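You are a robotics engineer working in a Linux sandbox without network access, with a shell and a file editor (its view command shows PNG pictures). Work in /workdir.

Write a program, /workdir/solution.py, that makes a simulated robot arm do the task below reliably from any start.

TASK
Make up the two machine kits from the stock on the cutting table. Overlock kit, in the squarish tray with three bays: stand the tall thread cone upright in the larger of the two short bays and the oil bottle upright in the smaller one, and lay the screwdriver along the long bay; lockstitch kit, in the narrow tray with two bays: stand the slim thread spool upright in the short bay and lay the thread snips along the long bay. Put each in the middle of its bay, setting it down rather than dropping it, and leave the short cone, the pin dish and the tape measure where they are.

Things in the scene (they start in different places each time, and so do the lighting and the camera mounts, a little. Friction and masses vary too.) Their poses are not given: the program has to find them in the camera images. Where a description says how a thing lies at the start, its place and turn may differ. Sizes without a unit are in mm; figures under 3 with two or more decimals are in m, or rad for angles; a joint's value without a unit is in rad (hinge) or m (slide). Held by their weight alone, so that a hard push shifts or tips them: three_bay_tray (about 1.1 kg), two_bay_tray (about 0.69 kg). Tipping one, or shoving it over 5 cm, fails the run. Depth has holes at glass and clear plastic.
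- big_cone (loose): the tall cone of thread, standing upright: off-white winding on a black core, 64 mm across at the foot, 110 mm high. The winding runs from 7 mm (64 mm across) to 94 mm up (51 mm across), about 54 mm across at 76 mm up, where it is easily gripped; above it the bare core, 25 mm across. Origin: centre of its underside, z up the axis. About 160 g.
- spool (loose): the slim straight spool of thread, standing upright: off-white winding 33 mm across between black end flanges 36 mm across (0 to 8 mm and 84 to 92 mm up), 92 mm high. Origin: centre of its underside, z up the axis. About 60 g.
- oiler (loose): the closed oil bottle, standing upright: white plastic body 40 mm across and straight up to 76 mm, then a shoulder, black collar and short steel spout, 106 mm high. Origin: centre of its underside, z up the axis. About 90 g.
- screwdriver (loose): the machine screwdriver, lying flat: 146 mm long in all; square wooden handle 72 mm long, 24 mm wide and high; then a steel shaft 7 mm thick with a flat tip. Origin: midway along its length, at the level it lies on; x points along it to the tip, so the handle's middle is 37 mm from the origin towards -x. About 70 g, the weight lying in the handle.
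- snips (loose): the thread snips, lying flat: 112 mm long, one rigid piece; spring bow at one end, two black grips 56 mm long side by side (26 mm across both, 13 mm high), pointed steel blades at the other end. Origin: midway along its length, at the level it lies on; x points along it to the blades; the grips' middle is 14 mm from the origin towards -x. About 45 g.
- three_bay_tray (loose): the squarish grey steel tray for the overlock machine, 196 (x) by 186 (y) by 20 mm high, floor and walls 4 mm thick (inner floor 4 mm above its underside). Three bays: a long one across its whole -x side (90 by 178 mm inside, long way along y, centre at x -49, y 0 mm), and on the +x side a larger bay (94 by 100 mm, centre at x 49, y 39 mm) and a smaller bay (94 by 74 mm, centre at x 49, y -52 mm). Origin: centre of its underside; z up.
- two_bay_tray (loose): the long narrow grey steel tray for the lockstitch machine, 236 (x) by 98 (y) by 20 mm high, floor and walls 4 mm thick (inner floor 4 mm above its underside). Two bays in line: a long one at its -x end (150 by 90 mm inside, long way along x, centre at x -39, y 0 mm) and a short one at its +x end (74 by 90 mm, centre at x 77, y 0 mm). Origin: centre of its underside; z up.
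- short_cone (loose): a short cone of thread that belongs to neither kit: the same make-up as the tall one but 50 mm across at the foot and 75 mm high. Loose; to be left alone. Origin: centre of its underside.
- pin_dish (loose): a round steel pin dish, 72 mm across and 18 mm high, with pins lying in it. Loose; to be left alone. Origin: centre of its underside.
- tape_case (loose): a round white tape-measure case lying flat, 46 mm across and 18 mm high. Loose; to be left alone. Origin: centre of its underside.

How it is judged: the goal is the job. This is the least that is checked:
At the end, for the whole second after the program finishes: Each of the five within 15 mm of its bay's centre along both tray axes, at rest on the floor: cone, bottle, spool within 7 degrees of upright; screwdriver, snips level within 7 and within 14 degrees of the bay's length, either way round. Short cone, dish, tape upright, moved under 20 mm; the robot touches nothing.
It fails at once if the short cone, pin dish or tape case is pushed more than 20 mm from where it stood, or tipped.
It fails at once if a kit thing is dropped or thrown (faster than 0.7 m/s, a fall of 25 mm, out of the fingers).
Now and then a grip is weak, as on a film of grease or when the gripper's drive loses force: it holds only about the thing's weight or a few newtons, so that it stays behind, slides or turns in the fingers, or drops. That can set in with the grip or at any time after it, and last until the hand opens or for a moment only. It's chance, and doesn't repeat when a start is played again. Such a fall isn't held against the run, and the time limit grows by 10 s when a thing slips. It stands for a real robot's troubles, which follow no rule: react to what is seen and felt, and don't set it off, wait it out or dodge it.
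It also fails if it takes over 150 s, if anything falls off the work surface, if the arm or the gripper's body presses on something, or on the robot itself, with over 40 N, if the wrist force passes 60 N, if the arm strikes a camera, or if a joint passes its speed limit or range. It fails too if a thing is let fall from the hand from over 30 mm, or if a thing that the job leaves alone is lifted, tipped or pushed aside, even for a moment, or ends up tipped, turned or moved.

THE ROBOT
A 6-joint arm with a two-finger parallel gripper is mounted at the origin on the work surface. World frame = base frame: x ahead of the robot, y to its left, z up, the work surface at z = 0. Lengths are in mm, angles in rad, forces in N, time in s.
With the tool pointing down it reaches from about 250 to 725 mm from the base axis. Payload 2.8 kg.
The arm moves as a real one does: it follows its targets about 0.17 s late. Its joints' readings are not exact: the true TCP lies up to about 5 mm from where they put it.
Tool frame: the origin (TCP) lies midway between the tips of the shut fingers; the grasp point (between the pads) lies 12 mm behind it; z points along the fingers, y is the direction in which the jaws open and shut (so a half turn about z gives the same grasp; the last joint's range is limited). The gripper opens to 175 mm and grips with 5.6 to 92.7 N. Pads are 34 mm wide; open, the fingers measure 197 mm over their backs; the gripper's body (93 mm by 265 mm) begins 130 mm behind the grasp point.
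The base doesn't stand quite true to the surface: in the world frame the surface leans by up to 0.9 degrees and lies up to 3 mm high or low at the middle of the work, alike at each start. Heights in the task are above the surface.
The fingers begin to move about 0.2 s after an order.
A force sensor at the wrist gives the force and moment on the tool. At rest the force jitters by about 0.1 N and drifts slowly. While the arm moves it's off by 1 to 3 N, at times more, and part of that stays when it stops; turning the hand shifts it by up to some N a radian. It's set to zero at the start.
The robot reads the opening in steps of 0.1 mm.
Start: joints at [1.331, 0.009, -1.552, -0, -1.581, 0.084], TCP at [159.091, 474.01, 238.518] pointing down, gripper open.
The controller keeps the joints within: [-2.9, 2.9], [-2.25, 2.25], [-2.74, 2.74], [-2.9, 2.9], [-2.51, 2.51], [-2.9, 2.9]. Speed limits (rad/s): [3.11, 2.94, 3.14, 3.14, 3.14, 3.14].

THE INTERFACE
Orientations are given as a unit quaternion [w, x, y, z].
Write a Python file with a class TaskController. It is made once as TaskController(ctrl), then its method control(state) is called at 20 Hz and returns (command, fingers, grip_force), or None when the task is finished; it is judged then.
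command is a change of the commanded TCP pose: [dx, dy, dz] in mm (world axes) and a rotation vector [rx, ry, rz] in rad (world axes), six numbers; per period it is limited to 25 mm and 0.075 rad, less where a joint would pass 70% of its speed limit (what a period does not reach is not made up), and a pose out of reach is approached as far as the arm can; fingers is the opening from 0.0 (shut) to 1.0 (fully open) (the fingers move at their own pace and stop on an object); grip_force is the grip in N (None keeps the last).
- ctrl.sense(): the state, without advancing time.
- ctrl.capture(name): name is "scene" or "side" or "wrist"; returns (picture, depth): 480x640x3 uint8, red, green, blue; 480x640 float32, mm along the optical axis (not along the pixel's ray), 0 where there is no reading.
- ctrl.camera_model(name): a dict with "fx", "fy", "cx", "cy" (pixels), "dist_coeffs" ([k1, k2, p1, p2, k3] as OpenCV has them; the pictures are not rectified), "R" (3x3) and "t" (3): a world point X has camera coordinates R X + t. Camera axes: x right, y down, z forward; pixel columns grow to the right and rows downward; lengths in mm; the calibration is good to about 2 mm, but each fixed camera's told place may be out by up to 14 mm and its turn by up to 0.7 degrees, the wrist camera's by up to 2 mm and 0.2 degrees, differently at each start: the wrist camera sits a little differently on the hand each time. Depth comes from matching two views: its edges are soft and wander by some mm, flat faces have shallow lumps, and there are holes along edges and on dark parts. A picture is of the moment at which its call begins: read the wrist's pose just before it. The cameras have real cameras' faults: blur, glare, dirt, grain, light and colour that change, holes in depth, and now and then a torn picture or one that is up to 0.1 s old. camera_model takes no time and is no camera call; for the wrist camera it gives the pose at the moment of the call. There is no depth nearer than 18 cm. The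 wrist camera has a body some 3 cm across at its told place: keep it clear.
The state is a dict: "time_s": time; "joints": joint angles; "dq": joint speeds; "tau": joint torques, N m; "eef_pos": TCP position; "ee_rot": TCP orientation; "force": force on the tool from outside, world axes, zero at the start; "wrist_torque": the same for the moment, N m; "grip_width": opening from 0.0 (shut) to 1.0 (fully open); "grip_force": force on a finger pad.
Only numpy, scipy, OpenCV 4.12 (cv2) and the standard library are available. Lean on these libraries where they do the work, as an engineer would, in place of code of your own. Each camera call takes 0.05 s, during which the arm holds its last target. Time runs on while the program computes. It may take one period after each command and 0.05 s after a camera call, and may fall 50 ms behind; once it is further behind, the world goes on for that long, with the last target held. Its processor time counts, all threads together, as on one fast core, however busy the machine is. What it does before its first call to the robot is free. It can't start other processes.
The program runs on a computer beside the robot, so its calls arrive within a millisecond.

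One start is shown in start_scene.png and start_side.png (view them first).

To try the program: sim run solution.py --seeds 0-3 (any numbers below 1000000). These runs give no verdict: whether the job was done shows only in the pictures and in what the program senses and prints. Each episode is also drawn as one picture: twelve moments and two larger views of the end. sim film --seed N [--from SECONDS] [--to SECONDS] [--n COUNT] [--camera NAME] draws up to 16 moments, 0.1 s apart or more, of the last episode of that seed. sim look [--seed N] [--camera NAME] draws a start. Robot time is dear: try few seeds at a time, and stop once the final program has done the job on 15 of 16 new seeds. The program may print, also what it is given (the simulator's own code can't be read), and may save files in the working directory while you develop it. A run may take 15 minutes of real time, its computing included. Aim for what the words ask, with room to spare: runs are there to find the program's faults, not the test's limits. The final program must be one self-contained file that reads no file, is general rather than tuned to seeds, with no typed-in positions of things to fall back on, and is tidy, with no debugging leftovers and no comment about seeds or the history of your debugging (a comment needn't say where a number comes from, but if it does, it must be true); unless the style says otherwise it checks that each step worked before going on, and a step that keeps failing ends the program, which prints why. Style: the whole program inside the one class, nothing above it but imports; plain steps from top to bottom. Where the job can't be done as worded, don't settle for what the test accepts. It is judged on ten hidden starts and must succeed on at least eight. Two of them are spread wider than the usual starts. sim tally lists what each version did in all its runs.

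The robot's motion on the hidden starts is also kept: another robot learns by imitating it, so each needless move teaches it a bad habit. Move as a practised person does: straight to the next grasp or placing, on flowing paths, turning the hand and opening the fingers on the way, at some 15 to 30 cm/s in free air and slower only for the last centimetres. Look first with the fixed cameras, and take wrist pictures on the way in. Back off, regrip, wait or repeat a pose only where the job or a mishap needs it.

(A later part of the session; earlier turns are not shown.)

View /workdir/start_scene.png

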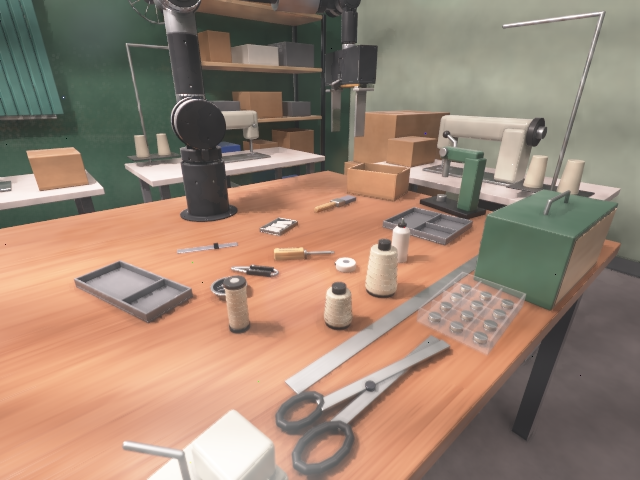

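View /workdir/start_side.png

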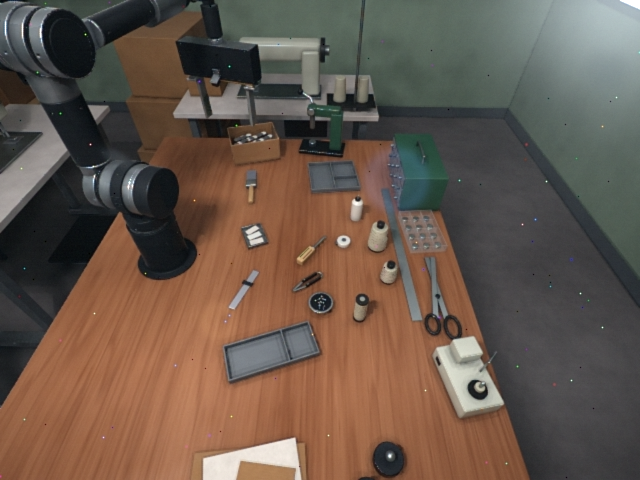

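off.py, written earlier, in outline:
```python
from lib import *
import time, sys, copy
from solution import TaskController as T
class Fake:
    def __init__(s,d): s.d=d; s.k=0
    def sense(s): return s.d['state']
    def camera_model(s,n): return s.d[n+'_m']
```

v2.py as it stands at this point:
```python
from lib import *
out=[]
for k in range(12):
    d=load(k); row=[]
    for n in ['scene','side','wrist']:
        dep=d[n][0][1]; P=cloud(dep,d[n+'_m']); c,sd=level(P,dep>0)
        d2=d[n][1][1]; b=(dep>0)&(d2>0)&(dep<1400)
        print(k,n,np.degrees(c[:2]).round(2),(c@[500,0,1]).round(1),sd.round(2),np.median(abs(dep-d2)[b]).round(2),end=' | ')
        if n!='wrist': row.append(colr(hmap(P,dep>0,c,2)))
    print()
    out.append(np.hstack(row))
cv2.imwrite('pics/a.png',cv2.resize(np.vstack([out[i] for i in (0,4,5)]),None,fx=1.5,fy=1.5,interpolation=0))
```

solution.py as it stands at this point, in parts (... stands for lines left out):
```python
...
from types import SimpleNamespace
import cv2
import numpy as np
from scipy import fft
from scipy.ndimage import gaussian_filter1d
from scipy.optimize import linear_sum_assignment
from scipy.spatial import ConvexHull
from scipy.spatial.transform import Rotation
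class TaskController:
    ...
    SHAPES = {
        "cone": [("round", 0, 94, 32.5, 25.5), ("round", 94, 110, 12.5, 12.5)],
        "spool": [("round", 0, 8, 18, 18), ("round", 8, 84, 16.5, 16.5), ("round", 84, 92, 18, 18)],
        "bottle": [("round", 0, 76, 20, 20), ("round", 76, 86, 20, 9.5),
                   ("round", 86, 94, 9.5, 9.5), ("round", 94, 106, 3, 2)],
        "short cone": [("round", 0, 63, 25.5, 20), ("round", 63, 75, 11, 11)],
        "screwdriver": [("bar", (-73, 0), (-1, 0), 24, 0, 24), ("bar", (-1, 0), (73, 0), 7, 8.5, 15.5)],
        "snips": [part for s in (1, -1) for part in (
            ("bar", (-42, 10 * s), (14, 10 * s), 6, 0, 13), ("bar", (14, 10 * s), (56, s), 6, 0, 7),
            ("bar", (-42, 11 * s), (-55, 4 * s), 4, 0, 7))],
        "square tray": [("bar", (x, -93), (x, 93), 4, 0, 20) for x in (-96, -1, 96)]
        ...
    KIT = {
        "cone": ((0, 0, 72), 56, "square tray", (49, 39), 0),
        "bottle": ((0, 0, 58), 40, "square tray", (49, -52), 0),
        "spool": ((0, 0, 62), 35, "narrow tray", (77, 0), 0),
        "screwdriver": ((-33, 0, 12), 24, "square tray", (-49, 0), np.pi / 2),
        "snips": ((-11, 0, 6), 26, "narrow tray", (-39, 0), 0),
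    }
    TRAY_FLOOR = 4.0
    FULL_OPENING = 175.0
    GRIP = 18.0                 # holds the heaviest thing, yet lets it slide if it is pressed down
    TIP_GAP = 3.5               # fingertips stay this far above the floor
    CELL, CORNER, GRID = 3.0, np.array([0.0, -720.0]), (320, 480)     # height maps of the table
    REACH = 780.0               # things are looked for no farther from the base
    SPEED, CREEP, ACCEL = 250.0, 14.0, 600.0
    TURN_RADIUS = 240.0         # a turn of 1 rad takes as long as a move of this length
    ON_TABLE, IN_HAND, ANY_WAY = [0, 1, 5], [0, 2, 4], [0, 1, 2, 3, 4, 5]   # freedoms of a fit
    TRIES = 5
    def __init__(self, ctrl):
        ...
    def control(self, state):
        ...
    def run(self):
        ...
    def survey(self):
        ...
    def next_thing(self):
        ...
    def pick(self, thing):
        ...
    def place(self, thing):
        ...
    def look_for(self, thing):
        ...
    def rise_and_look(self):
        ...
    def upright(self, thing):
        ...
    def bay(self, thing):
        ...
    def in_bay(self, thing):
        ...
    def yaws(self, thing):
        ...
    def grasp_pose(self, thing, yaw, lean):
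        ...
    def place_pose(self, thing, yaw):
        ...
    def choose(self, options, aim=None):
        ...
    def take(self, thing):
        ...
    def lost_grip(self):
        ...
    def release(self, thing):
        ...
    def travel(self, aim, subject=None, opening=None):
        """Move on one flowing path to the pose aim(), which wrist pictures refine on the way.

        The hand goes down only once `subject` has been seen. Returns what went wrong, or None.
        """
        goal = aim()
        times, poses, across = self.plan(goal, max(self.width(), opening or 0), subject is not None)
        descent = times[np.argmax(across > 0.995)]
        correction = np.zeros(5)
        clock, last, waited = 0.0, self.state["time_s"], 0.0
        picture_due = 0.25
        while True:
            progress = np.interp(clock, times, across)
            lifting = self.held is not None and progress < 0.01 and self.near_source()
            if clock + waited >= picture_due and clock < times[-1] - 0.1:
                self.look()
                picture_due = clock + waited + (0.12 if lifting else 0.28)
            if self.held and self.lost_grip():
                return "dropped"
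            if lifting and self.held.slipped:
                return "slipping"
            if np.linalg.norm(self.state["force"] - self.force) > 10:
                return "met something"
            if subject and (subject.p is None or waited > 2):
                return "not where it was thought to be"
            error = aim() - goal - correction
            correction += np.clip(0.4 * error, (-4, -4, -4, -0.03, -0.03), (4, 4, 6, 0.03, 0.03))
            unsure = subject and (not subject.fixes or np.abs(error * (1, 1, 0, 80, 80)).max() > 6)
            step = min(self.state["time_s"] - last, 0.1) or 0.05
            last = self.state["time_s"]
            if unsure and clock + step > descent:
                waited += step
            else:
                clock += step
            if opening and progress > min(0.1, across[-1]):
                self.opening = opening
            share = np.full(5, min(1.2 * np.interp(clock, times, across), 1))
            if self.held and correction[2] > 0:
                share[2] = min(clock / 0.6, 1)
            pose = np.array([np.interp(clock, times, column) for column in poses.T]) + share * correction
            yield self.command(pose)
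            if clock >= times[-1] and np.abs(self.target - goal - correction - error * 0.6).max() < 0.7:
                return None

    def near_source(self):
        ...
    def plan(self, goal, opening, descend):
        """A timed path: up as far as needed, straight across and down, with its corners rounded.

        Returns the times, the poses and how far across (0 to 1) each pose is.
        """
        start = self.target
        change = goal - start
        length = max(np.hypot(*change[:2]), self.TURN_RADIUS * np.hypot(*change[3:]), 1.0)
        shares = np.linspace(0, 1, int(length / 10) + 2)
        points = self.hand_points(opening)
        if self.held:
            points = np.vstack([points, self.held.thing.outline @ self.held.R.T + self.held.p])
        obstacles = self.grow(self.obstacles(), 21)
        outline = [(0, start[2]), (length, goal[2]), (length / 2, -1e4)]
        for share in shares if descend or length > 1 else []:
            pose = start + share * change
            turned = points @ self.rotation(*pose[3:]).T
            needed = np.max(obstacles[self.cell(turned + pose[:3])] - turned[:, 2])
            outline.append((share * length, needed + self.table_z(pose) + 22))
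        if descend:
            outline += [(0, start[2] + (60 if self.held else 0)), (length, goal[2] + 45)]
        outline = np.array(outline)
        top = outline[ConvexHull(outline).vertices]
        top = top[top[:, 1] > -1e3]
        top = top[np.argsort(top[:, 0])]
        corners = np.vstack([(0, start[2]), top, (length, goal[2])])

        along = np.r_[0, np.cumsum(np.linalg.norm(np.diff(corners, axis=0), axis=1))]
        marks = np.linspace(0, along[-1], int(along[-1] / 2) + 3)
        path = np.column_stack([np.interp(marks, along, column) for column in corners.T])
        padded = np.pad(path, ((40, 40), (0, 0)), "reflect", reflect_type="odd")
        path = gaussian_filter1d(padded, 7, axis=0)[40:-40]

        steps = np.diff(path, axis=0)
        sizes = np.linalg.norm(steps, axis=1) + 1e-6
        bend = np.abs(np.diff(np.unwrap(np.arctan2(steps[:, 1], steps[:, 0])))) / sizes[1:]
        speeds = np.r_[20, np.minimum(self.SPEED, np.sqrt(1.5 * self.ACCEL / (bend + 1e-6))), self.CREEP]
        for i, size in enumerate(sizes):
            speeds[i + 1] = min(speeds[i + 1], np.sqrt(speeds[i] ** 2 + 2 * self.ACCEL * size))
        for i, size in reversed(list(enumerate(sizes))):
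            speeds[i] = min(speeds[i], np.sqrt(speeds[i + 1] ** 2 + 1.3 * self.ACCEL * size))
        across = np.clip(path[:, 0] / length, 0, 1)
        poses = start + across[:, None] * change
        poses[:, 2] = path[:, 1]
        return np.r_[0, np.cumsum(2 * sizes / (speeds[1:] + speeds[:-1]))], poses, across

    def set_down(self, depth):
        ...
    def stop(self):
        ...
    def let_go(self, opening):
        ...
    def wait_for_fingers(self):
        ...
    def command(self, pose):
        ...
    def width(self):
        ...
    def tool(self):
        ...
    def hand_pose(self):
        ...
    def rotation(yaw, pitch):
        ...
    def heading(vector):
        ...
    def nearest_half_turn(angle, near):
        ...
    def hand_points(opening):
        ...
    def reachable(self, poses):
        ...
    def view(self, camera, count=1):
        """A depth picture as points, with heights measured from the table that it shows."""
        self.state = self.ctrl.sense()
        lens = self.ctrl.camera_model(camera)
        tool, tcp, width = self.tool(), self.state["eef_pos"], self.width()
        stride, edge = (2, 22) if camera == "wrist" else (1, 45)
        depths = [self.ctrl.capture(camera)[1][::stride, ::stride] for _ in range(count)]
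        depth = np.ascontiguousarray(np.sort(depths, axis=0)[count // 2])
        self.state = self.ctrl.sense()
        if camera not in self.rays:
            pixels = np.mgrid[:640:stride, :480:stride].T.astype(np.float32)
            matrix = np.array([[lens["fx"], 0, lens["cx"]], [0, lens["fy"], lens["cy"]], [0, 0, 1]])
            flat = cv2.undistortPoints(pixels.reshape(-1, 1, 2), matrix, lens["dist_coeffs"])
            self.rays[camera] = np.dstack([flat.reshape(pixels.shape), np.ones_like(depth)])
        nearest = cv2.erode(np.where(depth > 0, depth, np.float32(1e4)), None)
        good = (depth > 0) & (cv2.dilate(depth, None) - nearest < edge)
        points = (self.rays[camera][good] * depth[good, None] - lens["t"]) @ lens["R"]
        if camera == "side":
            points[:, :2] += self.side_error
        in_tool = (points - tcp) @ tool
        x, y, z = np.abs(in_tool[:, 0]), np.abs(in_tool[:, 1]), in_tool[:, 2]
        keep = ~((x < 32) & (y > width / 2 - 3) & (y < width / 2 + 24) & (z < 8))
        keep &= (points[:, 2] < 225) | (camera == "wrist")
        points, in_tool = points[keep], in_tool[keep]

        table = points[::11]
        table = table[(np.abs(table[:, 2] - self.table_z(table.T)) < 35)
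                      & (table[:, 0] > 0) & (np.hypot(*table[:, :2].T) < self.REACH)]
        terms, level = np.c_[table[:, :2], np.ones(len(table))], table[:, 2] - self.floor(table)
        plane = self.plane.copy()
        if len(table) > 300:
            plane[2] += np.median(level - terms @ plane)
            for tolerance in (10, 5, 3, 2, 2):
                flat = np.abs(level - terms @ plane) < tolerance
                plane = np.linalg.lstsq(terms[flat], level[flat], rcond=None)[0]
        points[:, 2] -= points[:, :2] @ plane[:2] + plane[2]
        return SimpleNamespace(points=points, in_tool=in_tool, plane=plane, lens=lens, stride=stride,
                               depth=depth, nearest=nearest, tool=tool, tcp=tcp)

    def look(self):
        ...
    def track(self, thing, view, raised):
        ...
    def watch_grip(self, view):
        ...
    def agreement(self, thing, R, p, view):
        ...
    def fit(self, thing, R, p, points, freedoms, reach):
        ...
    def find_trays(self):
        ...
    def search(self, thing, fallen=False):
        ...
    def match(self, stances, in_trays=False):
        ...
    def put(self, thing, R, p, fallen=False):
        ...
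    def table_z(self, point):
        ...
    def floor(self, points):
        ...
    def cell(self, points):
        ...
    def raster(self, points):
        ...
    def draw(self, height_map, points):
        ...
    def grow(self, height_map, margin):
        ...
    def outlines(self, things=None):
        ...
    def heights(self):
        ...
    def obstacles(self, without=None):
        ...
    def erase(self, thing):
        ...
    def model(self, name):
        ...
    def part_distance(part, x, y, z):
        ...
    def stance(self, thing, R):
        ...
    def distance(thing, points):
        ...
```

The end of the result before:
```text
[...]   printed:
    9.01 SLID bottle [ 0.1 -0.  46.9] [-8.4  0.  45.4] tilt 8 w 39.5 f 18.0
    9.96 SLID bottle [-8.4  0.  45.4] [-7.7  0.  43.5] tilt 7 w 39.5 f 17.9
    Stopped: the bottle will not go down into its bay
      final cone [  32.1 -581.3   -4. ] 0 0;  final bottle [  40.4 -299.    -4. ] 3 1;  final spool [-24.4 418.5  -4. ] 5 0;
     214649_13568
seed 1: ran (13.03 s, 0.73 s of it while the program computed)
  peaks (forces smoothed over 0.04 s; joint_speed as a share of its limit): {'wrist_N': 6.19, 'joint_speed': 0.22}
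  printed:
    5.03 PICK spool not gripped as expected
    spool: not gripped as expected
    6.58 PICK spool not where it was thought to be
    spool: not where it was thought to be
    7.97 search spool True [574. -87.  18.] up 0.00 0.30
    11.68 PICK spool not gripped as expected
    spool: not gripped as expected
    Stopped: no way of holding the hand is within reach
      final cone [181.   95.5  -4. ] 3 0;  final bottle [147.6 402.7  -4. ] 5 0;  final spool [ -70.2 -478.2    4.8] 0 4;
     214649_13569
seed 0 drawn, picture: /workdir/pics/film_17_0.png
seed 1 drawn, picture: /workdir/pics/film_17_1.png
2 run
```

```bash
cd /workdir; cat > ev.py <<'E'
import pickle,sys,glob,numpy as np
np.set_printoptions(precision=1,suppress=True,linewidth=200)
log,fr,ev=pickle.load(open(glob.glob('runs/*%s.pkl'%sys.argv[1])[0],'rb'))
a,b=(float(sys.argv[2]),float(sys.argv[3])) if len(sys.argv)>3 else (0,999)
mode=sys.argv[4] if len(sys.argv)>4 else 'e'
rows=[(float(l.split()[0]),l) for l in ev if 't' in mode or '    ' not in l[:11]]
if 's' in mode: rows+=[(st['time_s'],'%.2f   tgt %s %s pos %s F %s w %.1f/%.0f gf %.1f'%(st['time_s'],t[:3],np.degrees(t[3:]),st['eef_pos'],st['force'],st['grip_width']*175,o,st['grip_force'])) for st,t,o,r in log]
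for t,l in sorted(rows,key=lambda r:r[0]):
    if a<=t<=b: print(l)
E
python3 ev.py 13568 0 14 t | head -150;  python3 ev.py 13568 4.3 6 s; python3 ev.py 13568 8.5 10 s; echo; python3 ev.py 13569 3.5 6 ts
```

View /workdir/pics/film_17_1.png

```text
0.25 pick bottle [571.1  41.7   0. ] fix 0
0.25 choose [571.1  41.7  46. ] [71.4  0. ] (68, 0.0, 0.0)
3.71      square tray q0.99 s0.47 [505.9 400.1   0. ] -20 up1.00
4.01      square tray q1.00 s0.48 [506.  400.6   0. ] -20 up1.00
4.31      square tray q0.98 s0.57 [507.3 401.8   0. ] -20 up1.00
5.21      bottle q0.78 s0.65 [574.6  38.4   0. ] -1 up1.00
5.51      spool q0.96 s0.95 [666.3  59.3   0. ] 1 up1.00
5.51      short cone q0.81 s0.96 [685.8 -15.3   0. ] -2 up1.00
5.81      spool q0.95 s0.94 [666.9  59.9   0. ] 1 up1.00
5.81      bottle q0.88 s0.96 [575.7  39.9   0. ] -1 up1.00
5.81      short cone q0.84 s0.99 [686.8 -14.5   0. ] -3 up1.00
6.11      spool q0.97 s0.93 [666.7  59.7   0. ] 1 up1.00
6.11      bottle q0.85 s0.95 [575.8  40.    0. ] -3 up1.00
6.11      short cone q0.84 s0.96 [686.6 -14.7   0. ] -3 up1.00
6.71 got bottle w 39.5 G [ 0.1 -0.  46.9] yaw 71 pitch 0 f 18.0
6.71 choose [535.1 335.9  41.6] [71.4  0. ] (55.453526923516634, 0, 0)
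7.06   grip [0.98, 0.84, 1.08, 0.02] w 39.5 f 18.0
7.06      spool q0.96 s0.93 [667.   59.5   0. ] 3 up1.00
7.06      short cone q0.81 s0.93 [686.6 -14.7   0. ] -1 up1.00
7.21   grip [0.97, 0.83, 1.24, 0.02] w 39.5 f 18.0
7.21      spool q0.97 s0.92 [666.8  60.    0. ] 2 up1.00
7.21      short cone q0.82 s0.96 [686.5 -14.5   0. ] -1 up1.00
7.51   grip [0.98, 0.84, 1.09, 0.02] w 39.5 f 18.0
7.51      spool q0.97 s0.91 [666.7  59.8   0. ] 1 up1.00
7.51      short cone q0.83 s0.98 [686.3 -14.7   0. ] -5 up1.00
7.81   grip [0.98, 0.84, 1.18, 0.01] w 39.5 f 18.0
7.81      spool q0.97 s0.84 [665.9  59.2   0. ] 2 up1.00
8.11   grip [0.99, 0.85, 1.27, 0.02] w 39.5 f 18.0
8.41   grip [0.96, 0.85, 1.26, 0.02] w 39.5 f 18.0
8.41      square tray q0.94 s0.58 [506.7 404.5   0. ] -20 up1.00
8.71   grip [0.98, 0.89, 1.03, 0.07] w 39.5 f 18.0
8.71      square tray q0.98 s0.66 [509.  430.9   0. ] -10 up1.00
9.01   grip [0.96, 0.87, 1.3, 0.13] w 39.5 f 18.0
9.01 SLID bottle [ 0.1 -0.  46.9] [-8.4  0.  45.4] tilt 8 w 39.5 f 18.0
9.01      square tray q0.54 s0.77 [503.7 396.8   0. ] -9 up1.00
9.31   grip [0.98, 0.89, 0.34, 0.01] w 39.5 f 18.0
9.31      square tray q0.55 s0.80 [504.3 403.9   0. ] -8 up1.00
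9.96   grip [0.97, 0.91, 2.07, 0.01] w 39.5 f 17.9
9.96 SLID bottle [-8.4  0.  45.4] [-7.7  0.  43.5] tilt 7 w 39.5 f 17.9
9.96      square tray q0.60 s0.76 [504.  402.3   0. ] -8 up1.00
9.96 choose [536.1 341.3  40.1] [71.6  6.8] (55.453526923516634, 0, 0)
10.26   grip [0.97, 0.89, 0.32, 0.01] w 39.5 f 17.9
10.26      square tray q0.58 s0.78 [504.1 403.4   0. ] -8 up1.00
10.56   grip [0.97, 0.9, 0.33, 0.02] w 39.5 f 17.9
10.56      square tray q0.55 s0.82 [503.6 400.7   0. ] -8 up1.00
10.86   grip [0.97, 0.88, 0.36, 0.02] w 39.5 f 17.9
10.86      square tray q0.56 s0.84 [503.8 403.8   0. ] -8 up1.00
11.16   grip [0.98, 0.9, 0.26, 0.02] w 39.5 f 17.9
11.16      square tray q0.57 s0.81 [504. 402.   0.] -8 up1.00
11.71   grip [0.98, 0.9, 0.23, 0.01] w 39.5 f 18.0
11.71      square tray q0.54 s0.76 [504.1 401.7   0. ] -9 up1.00
11.71 choose [536.1 341.3  40.1] [71.6  6.8] (55.453526923516634, 0, 0)
12.21   grip [0.97, 0.9, 0.04, 0.01] w 39.5 f 17.9
12.21      square tray q0.60 s0.76 [504.4 406.5   0. ] -8 up1.00
4.36   tgt [377.2 242.  172.9] [71.4 -0. ] pos [338.3 284.7 186.7] F [ 0.1 -0.6 -0.7] w 68.0/68 gf 0.0
4.41   tgt [386.  231.6 170.3] [71.4 -0. ] pos [345.7 277.1 185. ] F [-2.1  2.3  0.4] w 68.0/68 gf 0.0
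4.46   tgt [394.7 221.7 167.8] [71.4 -0. ] pos [354.4 268.  182.8] F [-0.3  1.9 -0. ] w 68.0/68 gf 0.0
4.51   tgt [403.3 212.1 165.2] [71.4 -0. ] pos [364.  257.2 180.1] F [ 0.   0.6 -0.3] w 68.0/68 gf 0.0
4.56   tgt [419.6 194.5 160.4] [71.4 -0. ] pos [373.5 246.1 177.3] F [ 0.5  0.8 -0.8] w 68.0/68 gf 0.0
4.66   tgt [429.  184.2 157.6] [71.4 -0. ] pos [389.9 225.1 171. ] F [ 0.9 -1.1 -0.5] w 68.0/68 gf 0.0
4.71   tgt [437.5 174.9 155.1] [71.4 -0. ] pos [396.7 216.2 168.2] F [-1.7  0.2  0.2] w 68.0/68 gf 0.0
4.76   tgt [446.1 165.7 152.5] [71.4 -0. ] pos [405.2 206.8 165.5] F [-1.   0.2  0.1] w 68.0/68 gf 0.0
4.81   tgt [454.6 156.5 150. ] [71.4 -0. ] pos [414.5 196.9 162.9] F [-0.2 -0.4 -0.1] w 68.0/68 gf 0.0
4.86   tgt [471.  138.9 145.1] [71.4 -0. ] pos [423.8 186.8 160.2] F [ 0.4 -0.6 -0.3] w 68.0/68 gf 0.0
4.96   tgt [480.2 129.  142.3] [71.4 -0. ] pos [440.3 168.2 154.9] F [ 0.4 -0.6 -0.3] w 68.0/68 gf 0.0
5.01   tgt [488.7 119.8 139.8] [71.4 -0. ] pos [447.5 160.2 152.7] F [-0.9  0.7 -0.1] w 68.0/68 gf 0.0
5.06   tgt [497.3 110.6 137.2] [71.4 -0. ] pos [456.2 151.3 150.5] F [-0.7  0.1 -0.3] w 68.0/68 gf 0.0
5.11   tgt [505.8 101.5 134.7] [71.4 -0. ] pos [465.6 141.6 148. ] F [-0.9  0.2 -0.7] w 68.0/68 gf 0.0
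5.16   tgt [522.7  87.3 128.2] [71.4 -0. ] pos [474.8 131.7 145.3] F [-1.  -0.6 -1.2] w 68.0/68 gf 0.0
5.26   tgt [531.2  80.6 124.8] [71.4 -0. ] pos [491.3 113.4 139.8] F [ 0.7 -1.4 -0.1] w 68.0/68 gf 0.0
5.31   tgt [539.3  73.5 121.9] [71.4 -0. ] pos [498.5 105.8 137.4] F [-1.1 -0.3 -0.8] w 68.0/68 gf 0.0
5.36   tgt [546.6  66.5 119.4] [71.4 -0. ] pos [507.3  98.1 135. ] F [-0.7  0.4  0.7] w 68.0/68 gf 0.0
5.41   tgt [553.4  60.  117.1] [71.4 -0. ] pos [516.7  90.2 131.9] F [-0.4  0.7 -0.4] w 68.0/68 gf 0.0
5.46   tgt [564.6  48.4 112.5] [71.4 -0. ] pos [525.5  82.5 128.5] F [-0.2 -0.1  0. ] w 68.0/68 gf 0.0
5.56   tgt [568.8  44.2 109. ] [71.4 -0. ] pos [540.2  68.4 122.2] F [ 0.8 -0.5 -0.1] w 68.0/68 gf 0.0
5.61   tgt [571.7  41.3 104.3] [71.4 -0. ] pos [546.   62.6 119.8] F [-0.7  0.7 -0. ] w 68.0/68 gf 0.0
5.66   tgt [573.5  39.5  97.8] [71.4 -0. ] pos [552.3  56.6 117.6] F [0.3 0.1 0.7] w 68.0/68 gf 0.0
5.71   tgt [574.3  38.7  89.4] [71.4 -0. ] pos [558.4  51.  114.7] F [ 1.2 -1.2  1.3] w 68.0/68 gf 0.0
5.76   tgt [575.   39.   72.4] [71.4 -0. ] pos [563.6  46.2 110.7] F [ 0.6 -1.2  1. ] w 68.0/68 gf 0.0
5.86   tgt [575.3  39.4  65.3] [71.4 -0. ] pos [569.9  40.5  99.5] F [-0.4 -1.2 -1.3] w 68.0/68 gf 0.0
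5.91   tgt [575.4  39.6  59.2] [71.4 -0. ] pos [572.6  39.6  94.1] F [ 0.3 -0.9  1.7] w 68.0/68 gf 0.0
5.96   tgt [575.5  39.7  54. ] [71.4  0. ] pos [575.1  39.5  87.1] F [ 1.3 -0.2  1.6] w 68.0/68 gf 0.0
8.51   tgt [536.4 329.4  49.7] [71.4  0. ] pos [538.5 293.2  54.1] F [-1.  -2.8 -0.7] w 39.5/0 gf 18.0
8.56   tgt [535.9 333.7  52.1] [71.4  0. ] pos [538.2 302.3  52.7] F [-0.3 -2.5 -0.8] w 39.5/0 gf 18.0
8.61   tgt [535.5 336.5  56.5] [71.4  0. ] pos [537.8 311.3  51.7] F [-0.4 -2.  -1.7] w 39.5/0 gf 18.0
8.66   tgt [535.3 338.4  67.7] [71.4  0. ] pos [537.7 319.6  51.2] F [-0.4 -1.9 -2.1] w 39.5/0 gf 18.0
8.71   grip [0.98, 0.89, 1.03, 0.07] w 39.5 f 18.0
8.76   tgt [535.2 338.6  72. ] [71.4  0. ] pos [537.2 331.3  53.2] F [ 0.9  0.7 -1.8] w 39.5/0 gf 18.0
8.81   tgt [535.2 338.7  75.3] [71.4  0. ] pos [536.2 333.9  55.9] F [-0.2 -0.5 -3. ] w 39.5/0 gf 18.0
8.86   tgt [535.2 338.8  77.6] [71.4  0. ] pos [535.4 335.5  59.7] F [-0.9 -1.4 -2.2] w 39.5/0 gf 18.0
8.91   tgt [535.2 338.8  78.9] [71.4  0. ] pos [535.4 336.8  63.8] F [-0.  -0.2 -1.3] w 39.5/0 gf 18.0
8.96   tgt [535.5 339.7  78.6] [71.4  1.8] pos [535.7 337.7  68.1] F [-0.4 -0.2 -0.8] w 39.5/0 gf 18.0
9.01   grip [0.96, 0.87, 1.3, 0.13] w 39.5 f 18.0
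9.01 SLID bottle [ 0.1 -0.  46.9] [-8.4  0.  45.4] tilt 8 w 39.5 f 18.0
9.06   tgt [535.7 340.3  78.5] [71.4  3.5] pos [536.  338.5  75. ] F [-1.   0.3  0.1] w 39.5/0 gf 18.0
9.11   tgt [535.8 340.6  78.5] [71.4  5.1] pos [535.8 339.4  77. ] F [-0.1 -0.1  0. ] w 39.5/0 gf 18.0
9.16   tgt [535.9 340.9  77. ] [71.4  6.1] pos [535.1 341.4  78. ] F [0.3 1.8 0.2] w 39.5/0 gf 18.0
9.21   tgt [535.9 341.   74. ] [71.4  6.7] pos [534.7 342.8  78.2] F [-0.3  0.9 -1. ] w 39.5/0 gf 18.0
9.26   tgt [536.  341.   63.7] [71.4  7. ] pos [534.3 342.9  78.4] F [-0.3  0.2 -0.4] w 39.5/0 gf 18.0
9.31   grip [0.98, 0.89, 0.34, 0.01] w 39.5 f 18.0
9.36   tgt [536.  341.1  58.1] [71.4  7.3] pos [534.6 341.9  78.2] F [-0.2 -0.5 -0.1] w 39.5/0 gf 18.0
9.41   tgt [536.  341.1  53.4] [71.4  7.4] pos [535.2 342.   76.9] F [-0.7 -0.7  1.8] w 39.5/0 gf 18.0
9.46   tgt [536.  341.1  49.7] [71.4  7.5] pos [535.9 342.5  73.4] F [ 0.2 -0.4  1.3] w 39.5/0 gf 18.0
9.51   tgt [536.  341.1  47. ] [71.4  7.5] pos [535.9 342.7  68.4] F [-0.3 -0.  -1.5] w 39.5/0 gf 18.0
9.56   tgt [536.  341.2  45.4] [71.4  7.5] pos [535.8 342.7  63.6] F [-0.2 -0.1 -0.9] w 39.5/0 gf 18.0
9.61   tgt [535.9 342.6  61.3] [71.6  7.4] pos [535.9 342.6  59.3] F [-3.9 -2.9 21.5] w 39.5/0 gf 18.0
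9.66   tgt [535.9 342.6  61.3] [71.6  7.4] pos [536.8 342.7  57.4] F [-6.5 -4.9 30.7] w 39.5/0 gf 18.1
9.71   tgt [535.9 342.6  61.3] [71.6  7.4] pos [536.8 342.9  57.2] F [-6.1 -3.7 29.9] w 39.5/0 gf 18.0
9.76   tgt [535.9 342.6  61.3] [71.6  7.4] pos [537.  343.1  57.4] F [-1.4 -1.   8.5] w 39.5/0 gf 18.0
9.81   tgt [535.9 342.6  61.3] [71.6  7.4] pos [536.7 342.9  57.6] F [-0.1  0.  -0.3] w 39.5/0 gf 17.9
9.86   tgt [535.9 342.6  61.3] [71.6  7.4] pos [536.  342.5  58. ] F [-0.5 -0.1 -0.4] w 39.5/0 gf 17.9
9.91   tgt [535.9 342.6  63.1] [71.6  7.4] pos [535.6 342.3  58.5] F [-0.4 -0.1 -0.2] w 39.5/0 gf 17.9
9.96   grip [0.97, 0.91, 2.07, 0.01] w 39.5 f 17.9
9.96 SLID bottle [-8.4  0.  45.4] [-7.7  0.  43.5] tilt 7 w 39.5 f 17.9
9.96 choose [536.1 341.3  40.1] [71.6  6.8] (55.453526923516634, 0, 0)

3.52   tgt [531.1 183.9  79.2] [71.4 -0. ] pos [530.7 185.2  65.3] F [ 0.2  0.3 -1. ] w 63.0/63 gf 0.0
3.58   tgt [531.1 183.9  79.6] [71.4 -0. ] pos [530.7 184.7  68.5] F [ 0.1  0.1 -0.6] w 63.0/63 gf 0.0
3.62   tgt [531.1 183.9  78.4] [71.4 -0. ] pos [530.8 184.5  71.9] F [ 0.3 -0.1 -0.5] w 63.0/63 gf 0.0
3.67   tgt [531.1 183.9  71.5] [71.4  0. ] pos [531.2 184.5  74.9] F [-0.2  0.2  0.2] w 63.0/63 gf 0.0
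3.73      spool q0.00 s1.00 [531.1 183.9   0. ] -2 up1.00
3.77   tgt [531.1 183.9  65.9] [71.4  0. ] pos [531.6 184.6  78. ] F [0.  0.6 0.5] w 63.0/63 gf 0.0
3.83   tgt [531.1 183.9  60.1] [71.4  0. ] pos [531.6 184.5  78.1] F [-0.4  0.4 -1.1] w 63.0/63 gf 0.0
3.88   tgt [531.1 183.9  55.3] [71.4  0. ] pos [531.9 184.5  77.6] F [-0.6  0.4  1.3] w 63.0/63 gf 0.0
3.92   tgt [531.1 183.9  51.4] [71.4  0. ] pos [532.8 184.8  75.1] F [0.2 0.4 1.4] w 63.0/63 gf 0.0
3.98   tgt [531.1 183.9  46.8] [71.4  0. ] pos [532.9 184.8  70.4] F [-0.2  0.5  0.2] w 63.0/63 gf 0.0
4.03      spool q0.00 s0.99 [531.1 183.9   0. ] -2 up1.00
4.08   tgt [531.1 183.9  45.8] [71.4  0. ] pos [531.4 184.1  59.4] F [-0.2  0.6 -1.1] w 63.0/63 gf 0.0
4.12   tgt [531.1 183.9  45.8] [71.4  0. ] pos [530.9 183.8  55.2] F [-0.2 -0.2 -0.4] w 63.0/0 gf 0.0
4.17   tgt [531.1 183.9  45.8] [71.4  0. ] pos [530.9 183.7  51.9] F [ 0.2  0.2 -0.4] w 63.0/0 gf 0.0
4.22   tgt [531.1 183.9  45.8] [71.4  0. ] pos [530.8 183.7  49.4] F [ 0.2 -0.  -1. ] w 63.0/0 gf 0.0
4.28   tgt [531.1 183.9  45.8] [71.4  0. ] pos [530.8 183.7  47.9] F [ 0.2  0.3 -0.4] w 63.0/0 gf 0.0
4.33   tgt [531.1 183.9  45.8] [71.4  0. ] pos [531.  183.7  47.1] F [-0.1  0.3 -0.2] w 63.0/0 gf 0.0
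4.38   tgt [531.1 183.9  45.8] [71.4  0. ] pos [531.2 183.8  46.8] F [-0.1  0.3 -0.1] w 57.5/0 gf 0.0
4.42   tgt [531.1 183.9  45.8] [71.4  0. ] pos [531.3 183.9  46.7] F [-0.2  0.1 -0. ] w 47.3/0 gf 0.0
4.47   tgt [531.1 183.9  45.8] [71.4  0. ] pos [531.4 183.9  46.7] F [-0.2  0.1 -0.1] w 35.5/0 gf 0.0
4.53   tgt [531.1 183.9  45.8] [71.4  0. ] pos [531.5 183.9  46.6] F [ 0.   0.2 -0.2] w 23.3/0 gf 0.0
4.58   tgt [531.1 183.9  45.8] [71.4  0. ] pos [531.5 183.9  46.6] F [ 0.   0.1 -0.1] w 10.7/0 gf 0.0
4.62   tgt [531.1 183.9  45.8] [71.4  0. ] pos [531.4 183.9  46.5] F [-0.1  0.1 -0.1] w 3.7/0 gf 0.0
4.67   tgt [531.1 183.9  45.8] [71.4  0. ] pos [531.4 183.9  46.5] F [-0.2  0.  -0. ] w 1.4/0 gf 0.0
4.72   tgt [531.1 183.9  45.8] [71.4  0. ] pos [531.4 183.9  46.4] F [-0.1  0.1 -0. ] w 0.5/0 gf 0.0
4.78   tgt [531.1 183.9  45.8] [71.4  0. ] pos [531.4 183.9  46.3] F [-0.1  0.3  0.1] w 0.4/63 gf 0.0
4.83   tgt [531.1 183.9  45.8] [71.4  0. ] pos [531.3 183.9  46.2] F [-0.   0.3  0. ] w 0.4/63 gf 0.0
4.88   tgt [531.1 183.9  45.8] [71.4  0. ] pos [531.3 183.8  46.1] F [0.  0.2 0.2] w 0.4/63 gf 0.0
4.92   tgt [531.1 183.9  45.8] [71.4  0. ] pos [531.3 183.8  46.1] F [-0.1  0.2  0.2] w 0.4/63 gf 0.0
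4.97   tgt [531.1 183.9  45.8] [71.4  0. ] pos [531.3 183.8  46.1] F [-0.   0.1  0.2] w 0.4/63 gf 0.0
5.03   tgt [531.1 183.9  47.6] [71.4  0. ] pos [531.3 183.8  46.1] F [-0.   0.2  0.2] w 6.0/63 gf 0.0
5.03 PICK spool not gripped as expected
5.03 pick spool [531.1 183.9   0. ] fix 0
5.03 choose [531.1 183.9  46.2] [71.4  0. ] (63, 0.0, 0.0)
5.08   tgt [531.1 183.9  50.8] [71.4  0. ] pos [531.2 183.8  46.1] F [-0.   0.2  0.2] w 16.1/63 gf 0.0
5.12   tgt [531.1 183.9  55.5] [71.4  0. ] pos [531.3 183.8  46.1] F [-0.   0.1  0.3] w 27.9/63 gf 0.0
5.17   tgt [531.1 183.9  61.8] [71.4  0. ] pos [531.3 183.9  46.1] F [-0.   0.1  0.3] w 40.3/63 gf 0.0
5.22   tgt [531.1 183.9  69.4] [71.4  0. ] pos [530.6 183.7  46.2] F [ 0.5  0.7 -1.4] w 52.7/63 gf 0.0
5.28   tgt [531.1 183.9  76.5] [71.4  0. ] pos [529.3 183.2  48.1] F [-0.  -0.2 -2.3] w 59.5/63 gf 0.0
5.33   tgt [531.1 183.9  87.8] [71.4  0. ] pos [528.9 183.   52.5] F [-0.8  0.  -1.5] w 61.8/63 gf 0.0
5.38      spool q0.04 s0.99 [540.5 179.6   0. ] 2 up1.00
5.42   tgt [531.1 183.9  92.1] [71.4  0. ] pos [530.6 183.7  65.7] F [ 0.2  0.1 -0.1] w 62.9/63 gf 0.0
5.47   tgt [531.1 183.9  95.3] [71.4  0. ] pos [531.2 184.   72.2] F [ 0.3  0.3 -0.5] w 63.0/63 gf 0.0
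5.53   tgt [531.1 183.9  97.6] [71.4  0. ] pos [531.3 184.1  78.6] F [0.3 0.1 0.6] w 63.0/63 gf 0.0
5.58   tgt [531.1 183.9  98.9] [71.4  0. ] pos [531.6 184.2  84.7] F [0.5 0.2 0.8] w 63.0/63 gf 0.0
5.62   tgt [531.1 183.9  96.7] [71.4  0. ] pos [531.9 184.3  89.8] F [-0.3  0.4  1. ] w 63.0/63 gf 0.0
5.67      spool q0.00 s0.99 [541.3 182.3   0. ] -2 up1.00
5.72   tgt [531.1 183.9  93.2] [71.4  0. ] pos [531.9 184.3  96.1] F [0.  0.3 0.9] w 63.0/63 gf 0.0
5.78   tgt [531.1 183.9  88.2] [71.4  0. ] pos [531.8 184.3  97.3] F [0.  0.2 1.1] w 63.0/63 gf 0.0
5.83   tgt [531.1 183.9  81.7] [71.4  0. ] pos [531.8 184.3  97.3] F [-0.3 -0.3 -0.6] w 63.0/63 gf 0.0
5.88   tgt [531.1 183.9  75.3] [71.4  0. ] pos [531.7 184.2  97.2] F [-0.6 -0.3  1.1] w 63.0/63 gf 0.0
5.92   tgt [531.1 183.9  65.3] [71.4  0. ] pos [532.2 184.4  95.4] F [-0.4  0.6  1.7] w 63.0/63 gf 0.0
5.97      spool q0.00 s1.00 [531.1 183.9   0. ] -2 up1.00
```

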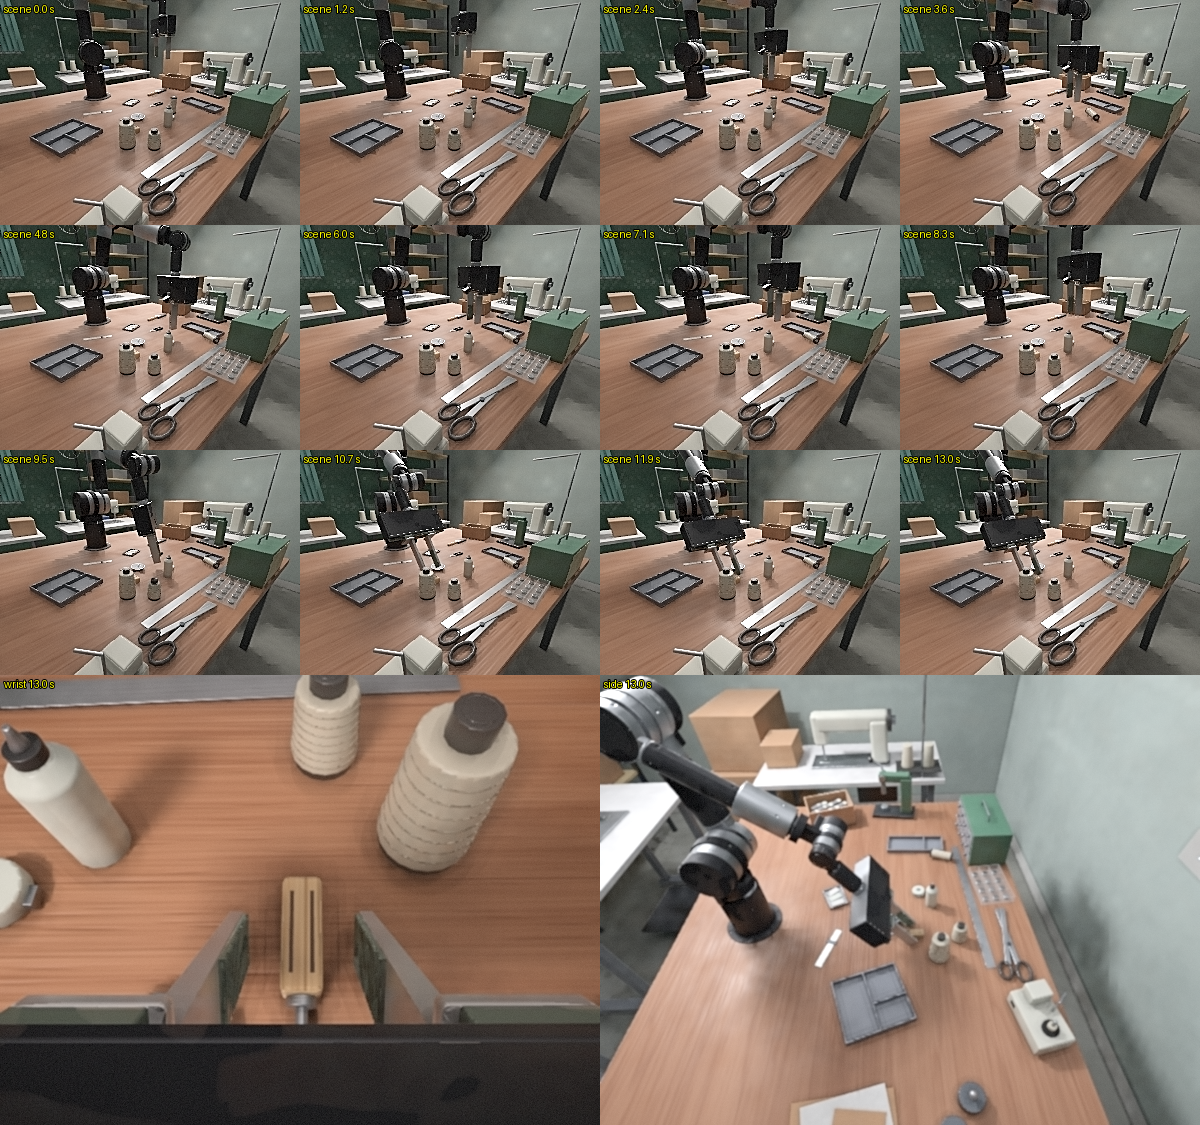

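```bash
cd /workdir; python3 - <<'E'
s=open('solution.py').read()
a=s.index("        outline = [(0, start[2]), (length, goal[2])"); b=s.index("        along = np.r_[0")
s=s[:a]+'''        needed = start[2] + shares * change[2]
        for i, share in enumerate(shares):
            pose = start + share * change
            turned = points @ self.rotation(*pose[3:]).T
            clear = np.max(obstacles[self.cell(turned + pose[:3])] - turned[:, 2]) + self.table_z(pose) + 22
            needed[i] = max(needed[i], clear)
        if descend:
            needed[0] = max(needed[0], start[2] + (60 if self.held else 0))
            needed[-1] = max(needed[-1], goal[2] + 45)
        else:
            goal = np.r_[goal[:2], needed[-1], goal[3:]]
        outline = np.c_[shares * length, needed]
        hull = ConvexHull(np.vstack([outline, (length / 2, -1e4)])).vertices
        corners = np.vstack([(0, start[2]), outline[np.sort(hull)[:-1]], (length, goal[2])])

'''+s[b:]
s=s.replace("np.abs(self.target - goal - correction - error * 0.6).max() < 0.7","np.abs(self.target - pose).max() < 0.1 and np.abs(error).max() < 1")
open('solution.py','w').write(s)
E
cat > pl.py <<'E'
from off import *
im=np.full((900,1400,3),255,np.uint8)
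for k in range(3):
    c=T(Fake(load(k))); c.state=c.ctrl.sense(); c.target=c.hand_pose(); c.survey()
    t=c.next_thing(); g=c.grasp_pose(t,c.target[3],0)
    for j in range(2):
        t0=time.process_time(); ts,ps,ac=c.plan(g,70,True); dt=time.process_time()-t0
        d=np.linalg.norm(ps[:,:2]-ps[0,:2],axis=1); print(t.name,ts[-1],dt)
        for tt in np.arange(0,ts[-1],.05): cv2.circle(im,(int(20+700*j+np.interp(tt,ts,d)),int(290+300*k-np.interp(tt,ts,ps[:,2]))),2,(0,0,0),-1)
        cv2.line(im,(0,290+300*k),(1400,290+300*k),(0,0,255))
        if j==0:
            c.target=g; c.state=dict(c.state,eef_pos=g[:3]); c.take(t); g=c.place_pose(t,g[3])
cv2.imwrite('pics/a.png',im)
E
python3 pl.py
```

View /workdir/pics/a.png

```text
bottle 3.1975305180814284 0.00742128700000011
bottle 2.311361814061818 0.005715207999999805
spool 2.793807708856306 0.007110886999999622
spool 2.047691331904507 0.0059678979999997495
bottle 3.1836599341466054 0.007713237000000817
bottle 1.9645938957206717 0.005775257999999894
```

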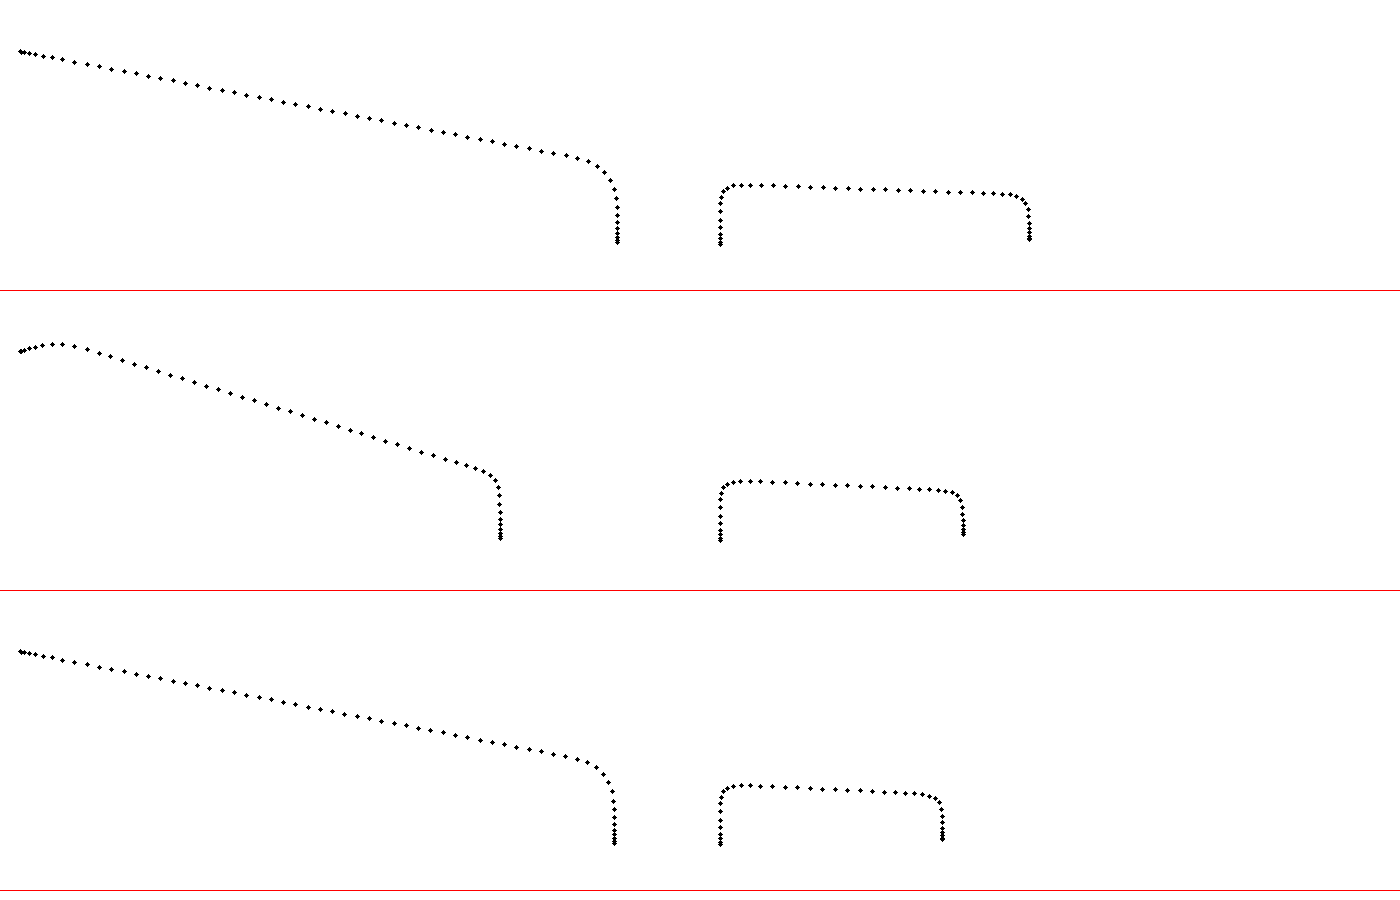

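```bash
cd /workdir; python3 - <<'E'
s=open('solution.py').read()
s=s.replace("self.table_z(pose) + 22","self.table_z(pose) + 28").replace("(60 if self.held else 0)","(70 if self.held else 0)").replace("goal[2] + 45)","goal[2] + 55)")
s=s.replace("gaussian_filter1d(padded, 7,","gaussian_filter1d(padded, 10,")
s=s.replace('''        keep = ~((x < 32) & (y > width / 2 - 3) & (y < width / 2 + 24) & (z < 8))
        keep &= (points[:, 2] < 225) | (camera == "wrist")
''','''        if camera == "wrist":
            keep = (x > 32) | (y < width / 2 - 3) | (y > width / 2 + 24) | (z > 8)
        else:
            keep = ((x > 60) | (y > width / 2 + 50) | (z > 30)) & (points[:, 2] < 225)
''')
open('solution.py','w').write(s)
E
sim run dev.py --seeds 0-1
```

```text
seed 0: stopped at 47.04 s: the program stopped with an error, or used up its computing time (47.04 s, 0.59 s of it while the program computed)
  peaks (forces smoothed over 0.04 s; joint_speed as a share of its limit): {'wrist_N': 17.22, 'joint_speed': 0.31}
  printed:
    Traceback (most recent call last):
      File "/workdir/dev.py", line 24, in control
        pickle.dump((s.log,s.ctrl.fr,s.ev),open('/workdir/runs/%s.pkl'%tag,'wb'))
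        ~~~~~~~~~~~^^^^^^^^^^^^^^^^^^^^^^^^^^^^^^^^^^^^^^^^^^^^^^^^^^^^^^^^^^^^^^
    OSError: [Errno 27] File too large
    34.34 PICK screwdriver met something
    screwdriver: met something
    36.44 SLID screwdriver [-33.3   0.    4.6] [-47.8   0.    4.3] tilt 1 w 23.9 f 18.0
    40.69 SLID screwdriver [-33.5   0.    4.7] [-47.9   0.    4.3] tilt 1 w 23.9 f 18.0
    44.89 SLID screwdriver [-33.5  -0.    4.7] [-48.6  -0.    4.1] tilt 1 w 23.9 f 18.0
    Stopped: the screwdriver is not in its bay after 5 tries
      final cone [-0.8 -1.1  0. ] 5 1;  final bottle [-1.3 -0.5  0. ] 5 1;  final spool [-1.5 -0.5  0. ] 5 1;  final screwdriver [ 4.4 14.2  0. ] 3 6;  final snips [-0.4 -0.   0. ] 4 1;
     214788_19160
seed 1: stopped at 36.11 s: the program stopped with an error, or used up its computing time (36.11 s, 0.76 s of it while the program computed)
  peaks (forces smoothed over 0.04 s; joint_speed as a share of its limit): {'wrist_N': 16.13, 'joint_speed': 0.48}
  printed:
    Traceback (most recent call last):
      File "/workdir/dev.py", line 24, in control
        pickle.dump((s.log,s.ctrl.fr,s.ev),open('/workdir/runs/%s.pkl'%tag,'wb'))
        ~~~~~~~~~~~^^^^^^^^^^^^^^^^^^^^^^^^^^^^^^^^^^^^^^^^^^^^^^^^^^^^^^^^^^^^^^
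    OSError: [Errno 27] File too large
    bottle: dropped
    11.54 search bottle True [612.  54.   0.] up 1.00 0.08
    16.75 PICK cone met something
    cone: met something
    22.26 PICK screwdriver met something
    screwdriver: met something
    Both kits are made up.
      final cone [-2.5  1.   0. ] 5 2;  final bottle [-1.7  2.4  0. ] 5 2;  final spool [-1.4 -1.1 -0. ] 5 1;  final screwdriver [ 4.1 -8.3  0. ] 4 2;  final snips [ 0.2  2.9 -0. ] 3 1;
     214781_19161
seed 0 drawn, picture: /workdir/pics/film_19_0.png
seed 1 drawn, picture: /workdir/pics/film_19_1.png
2 run
```

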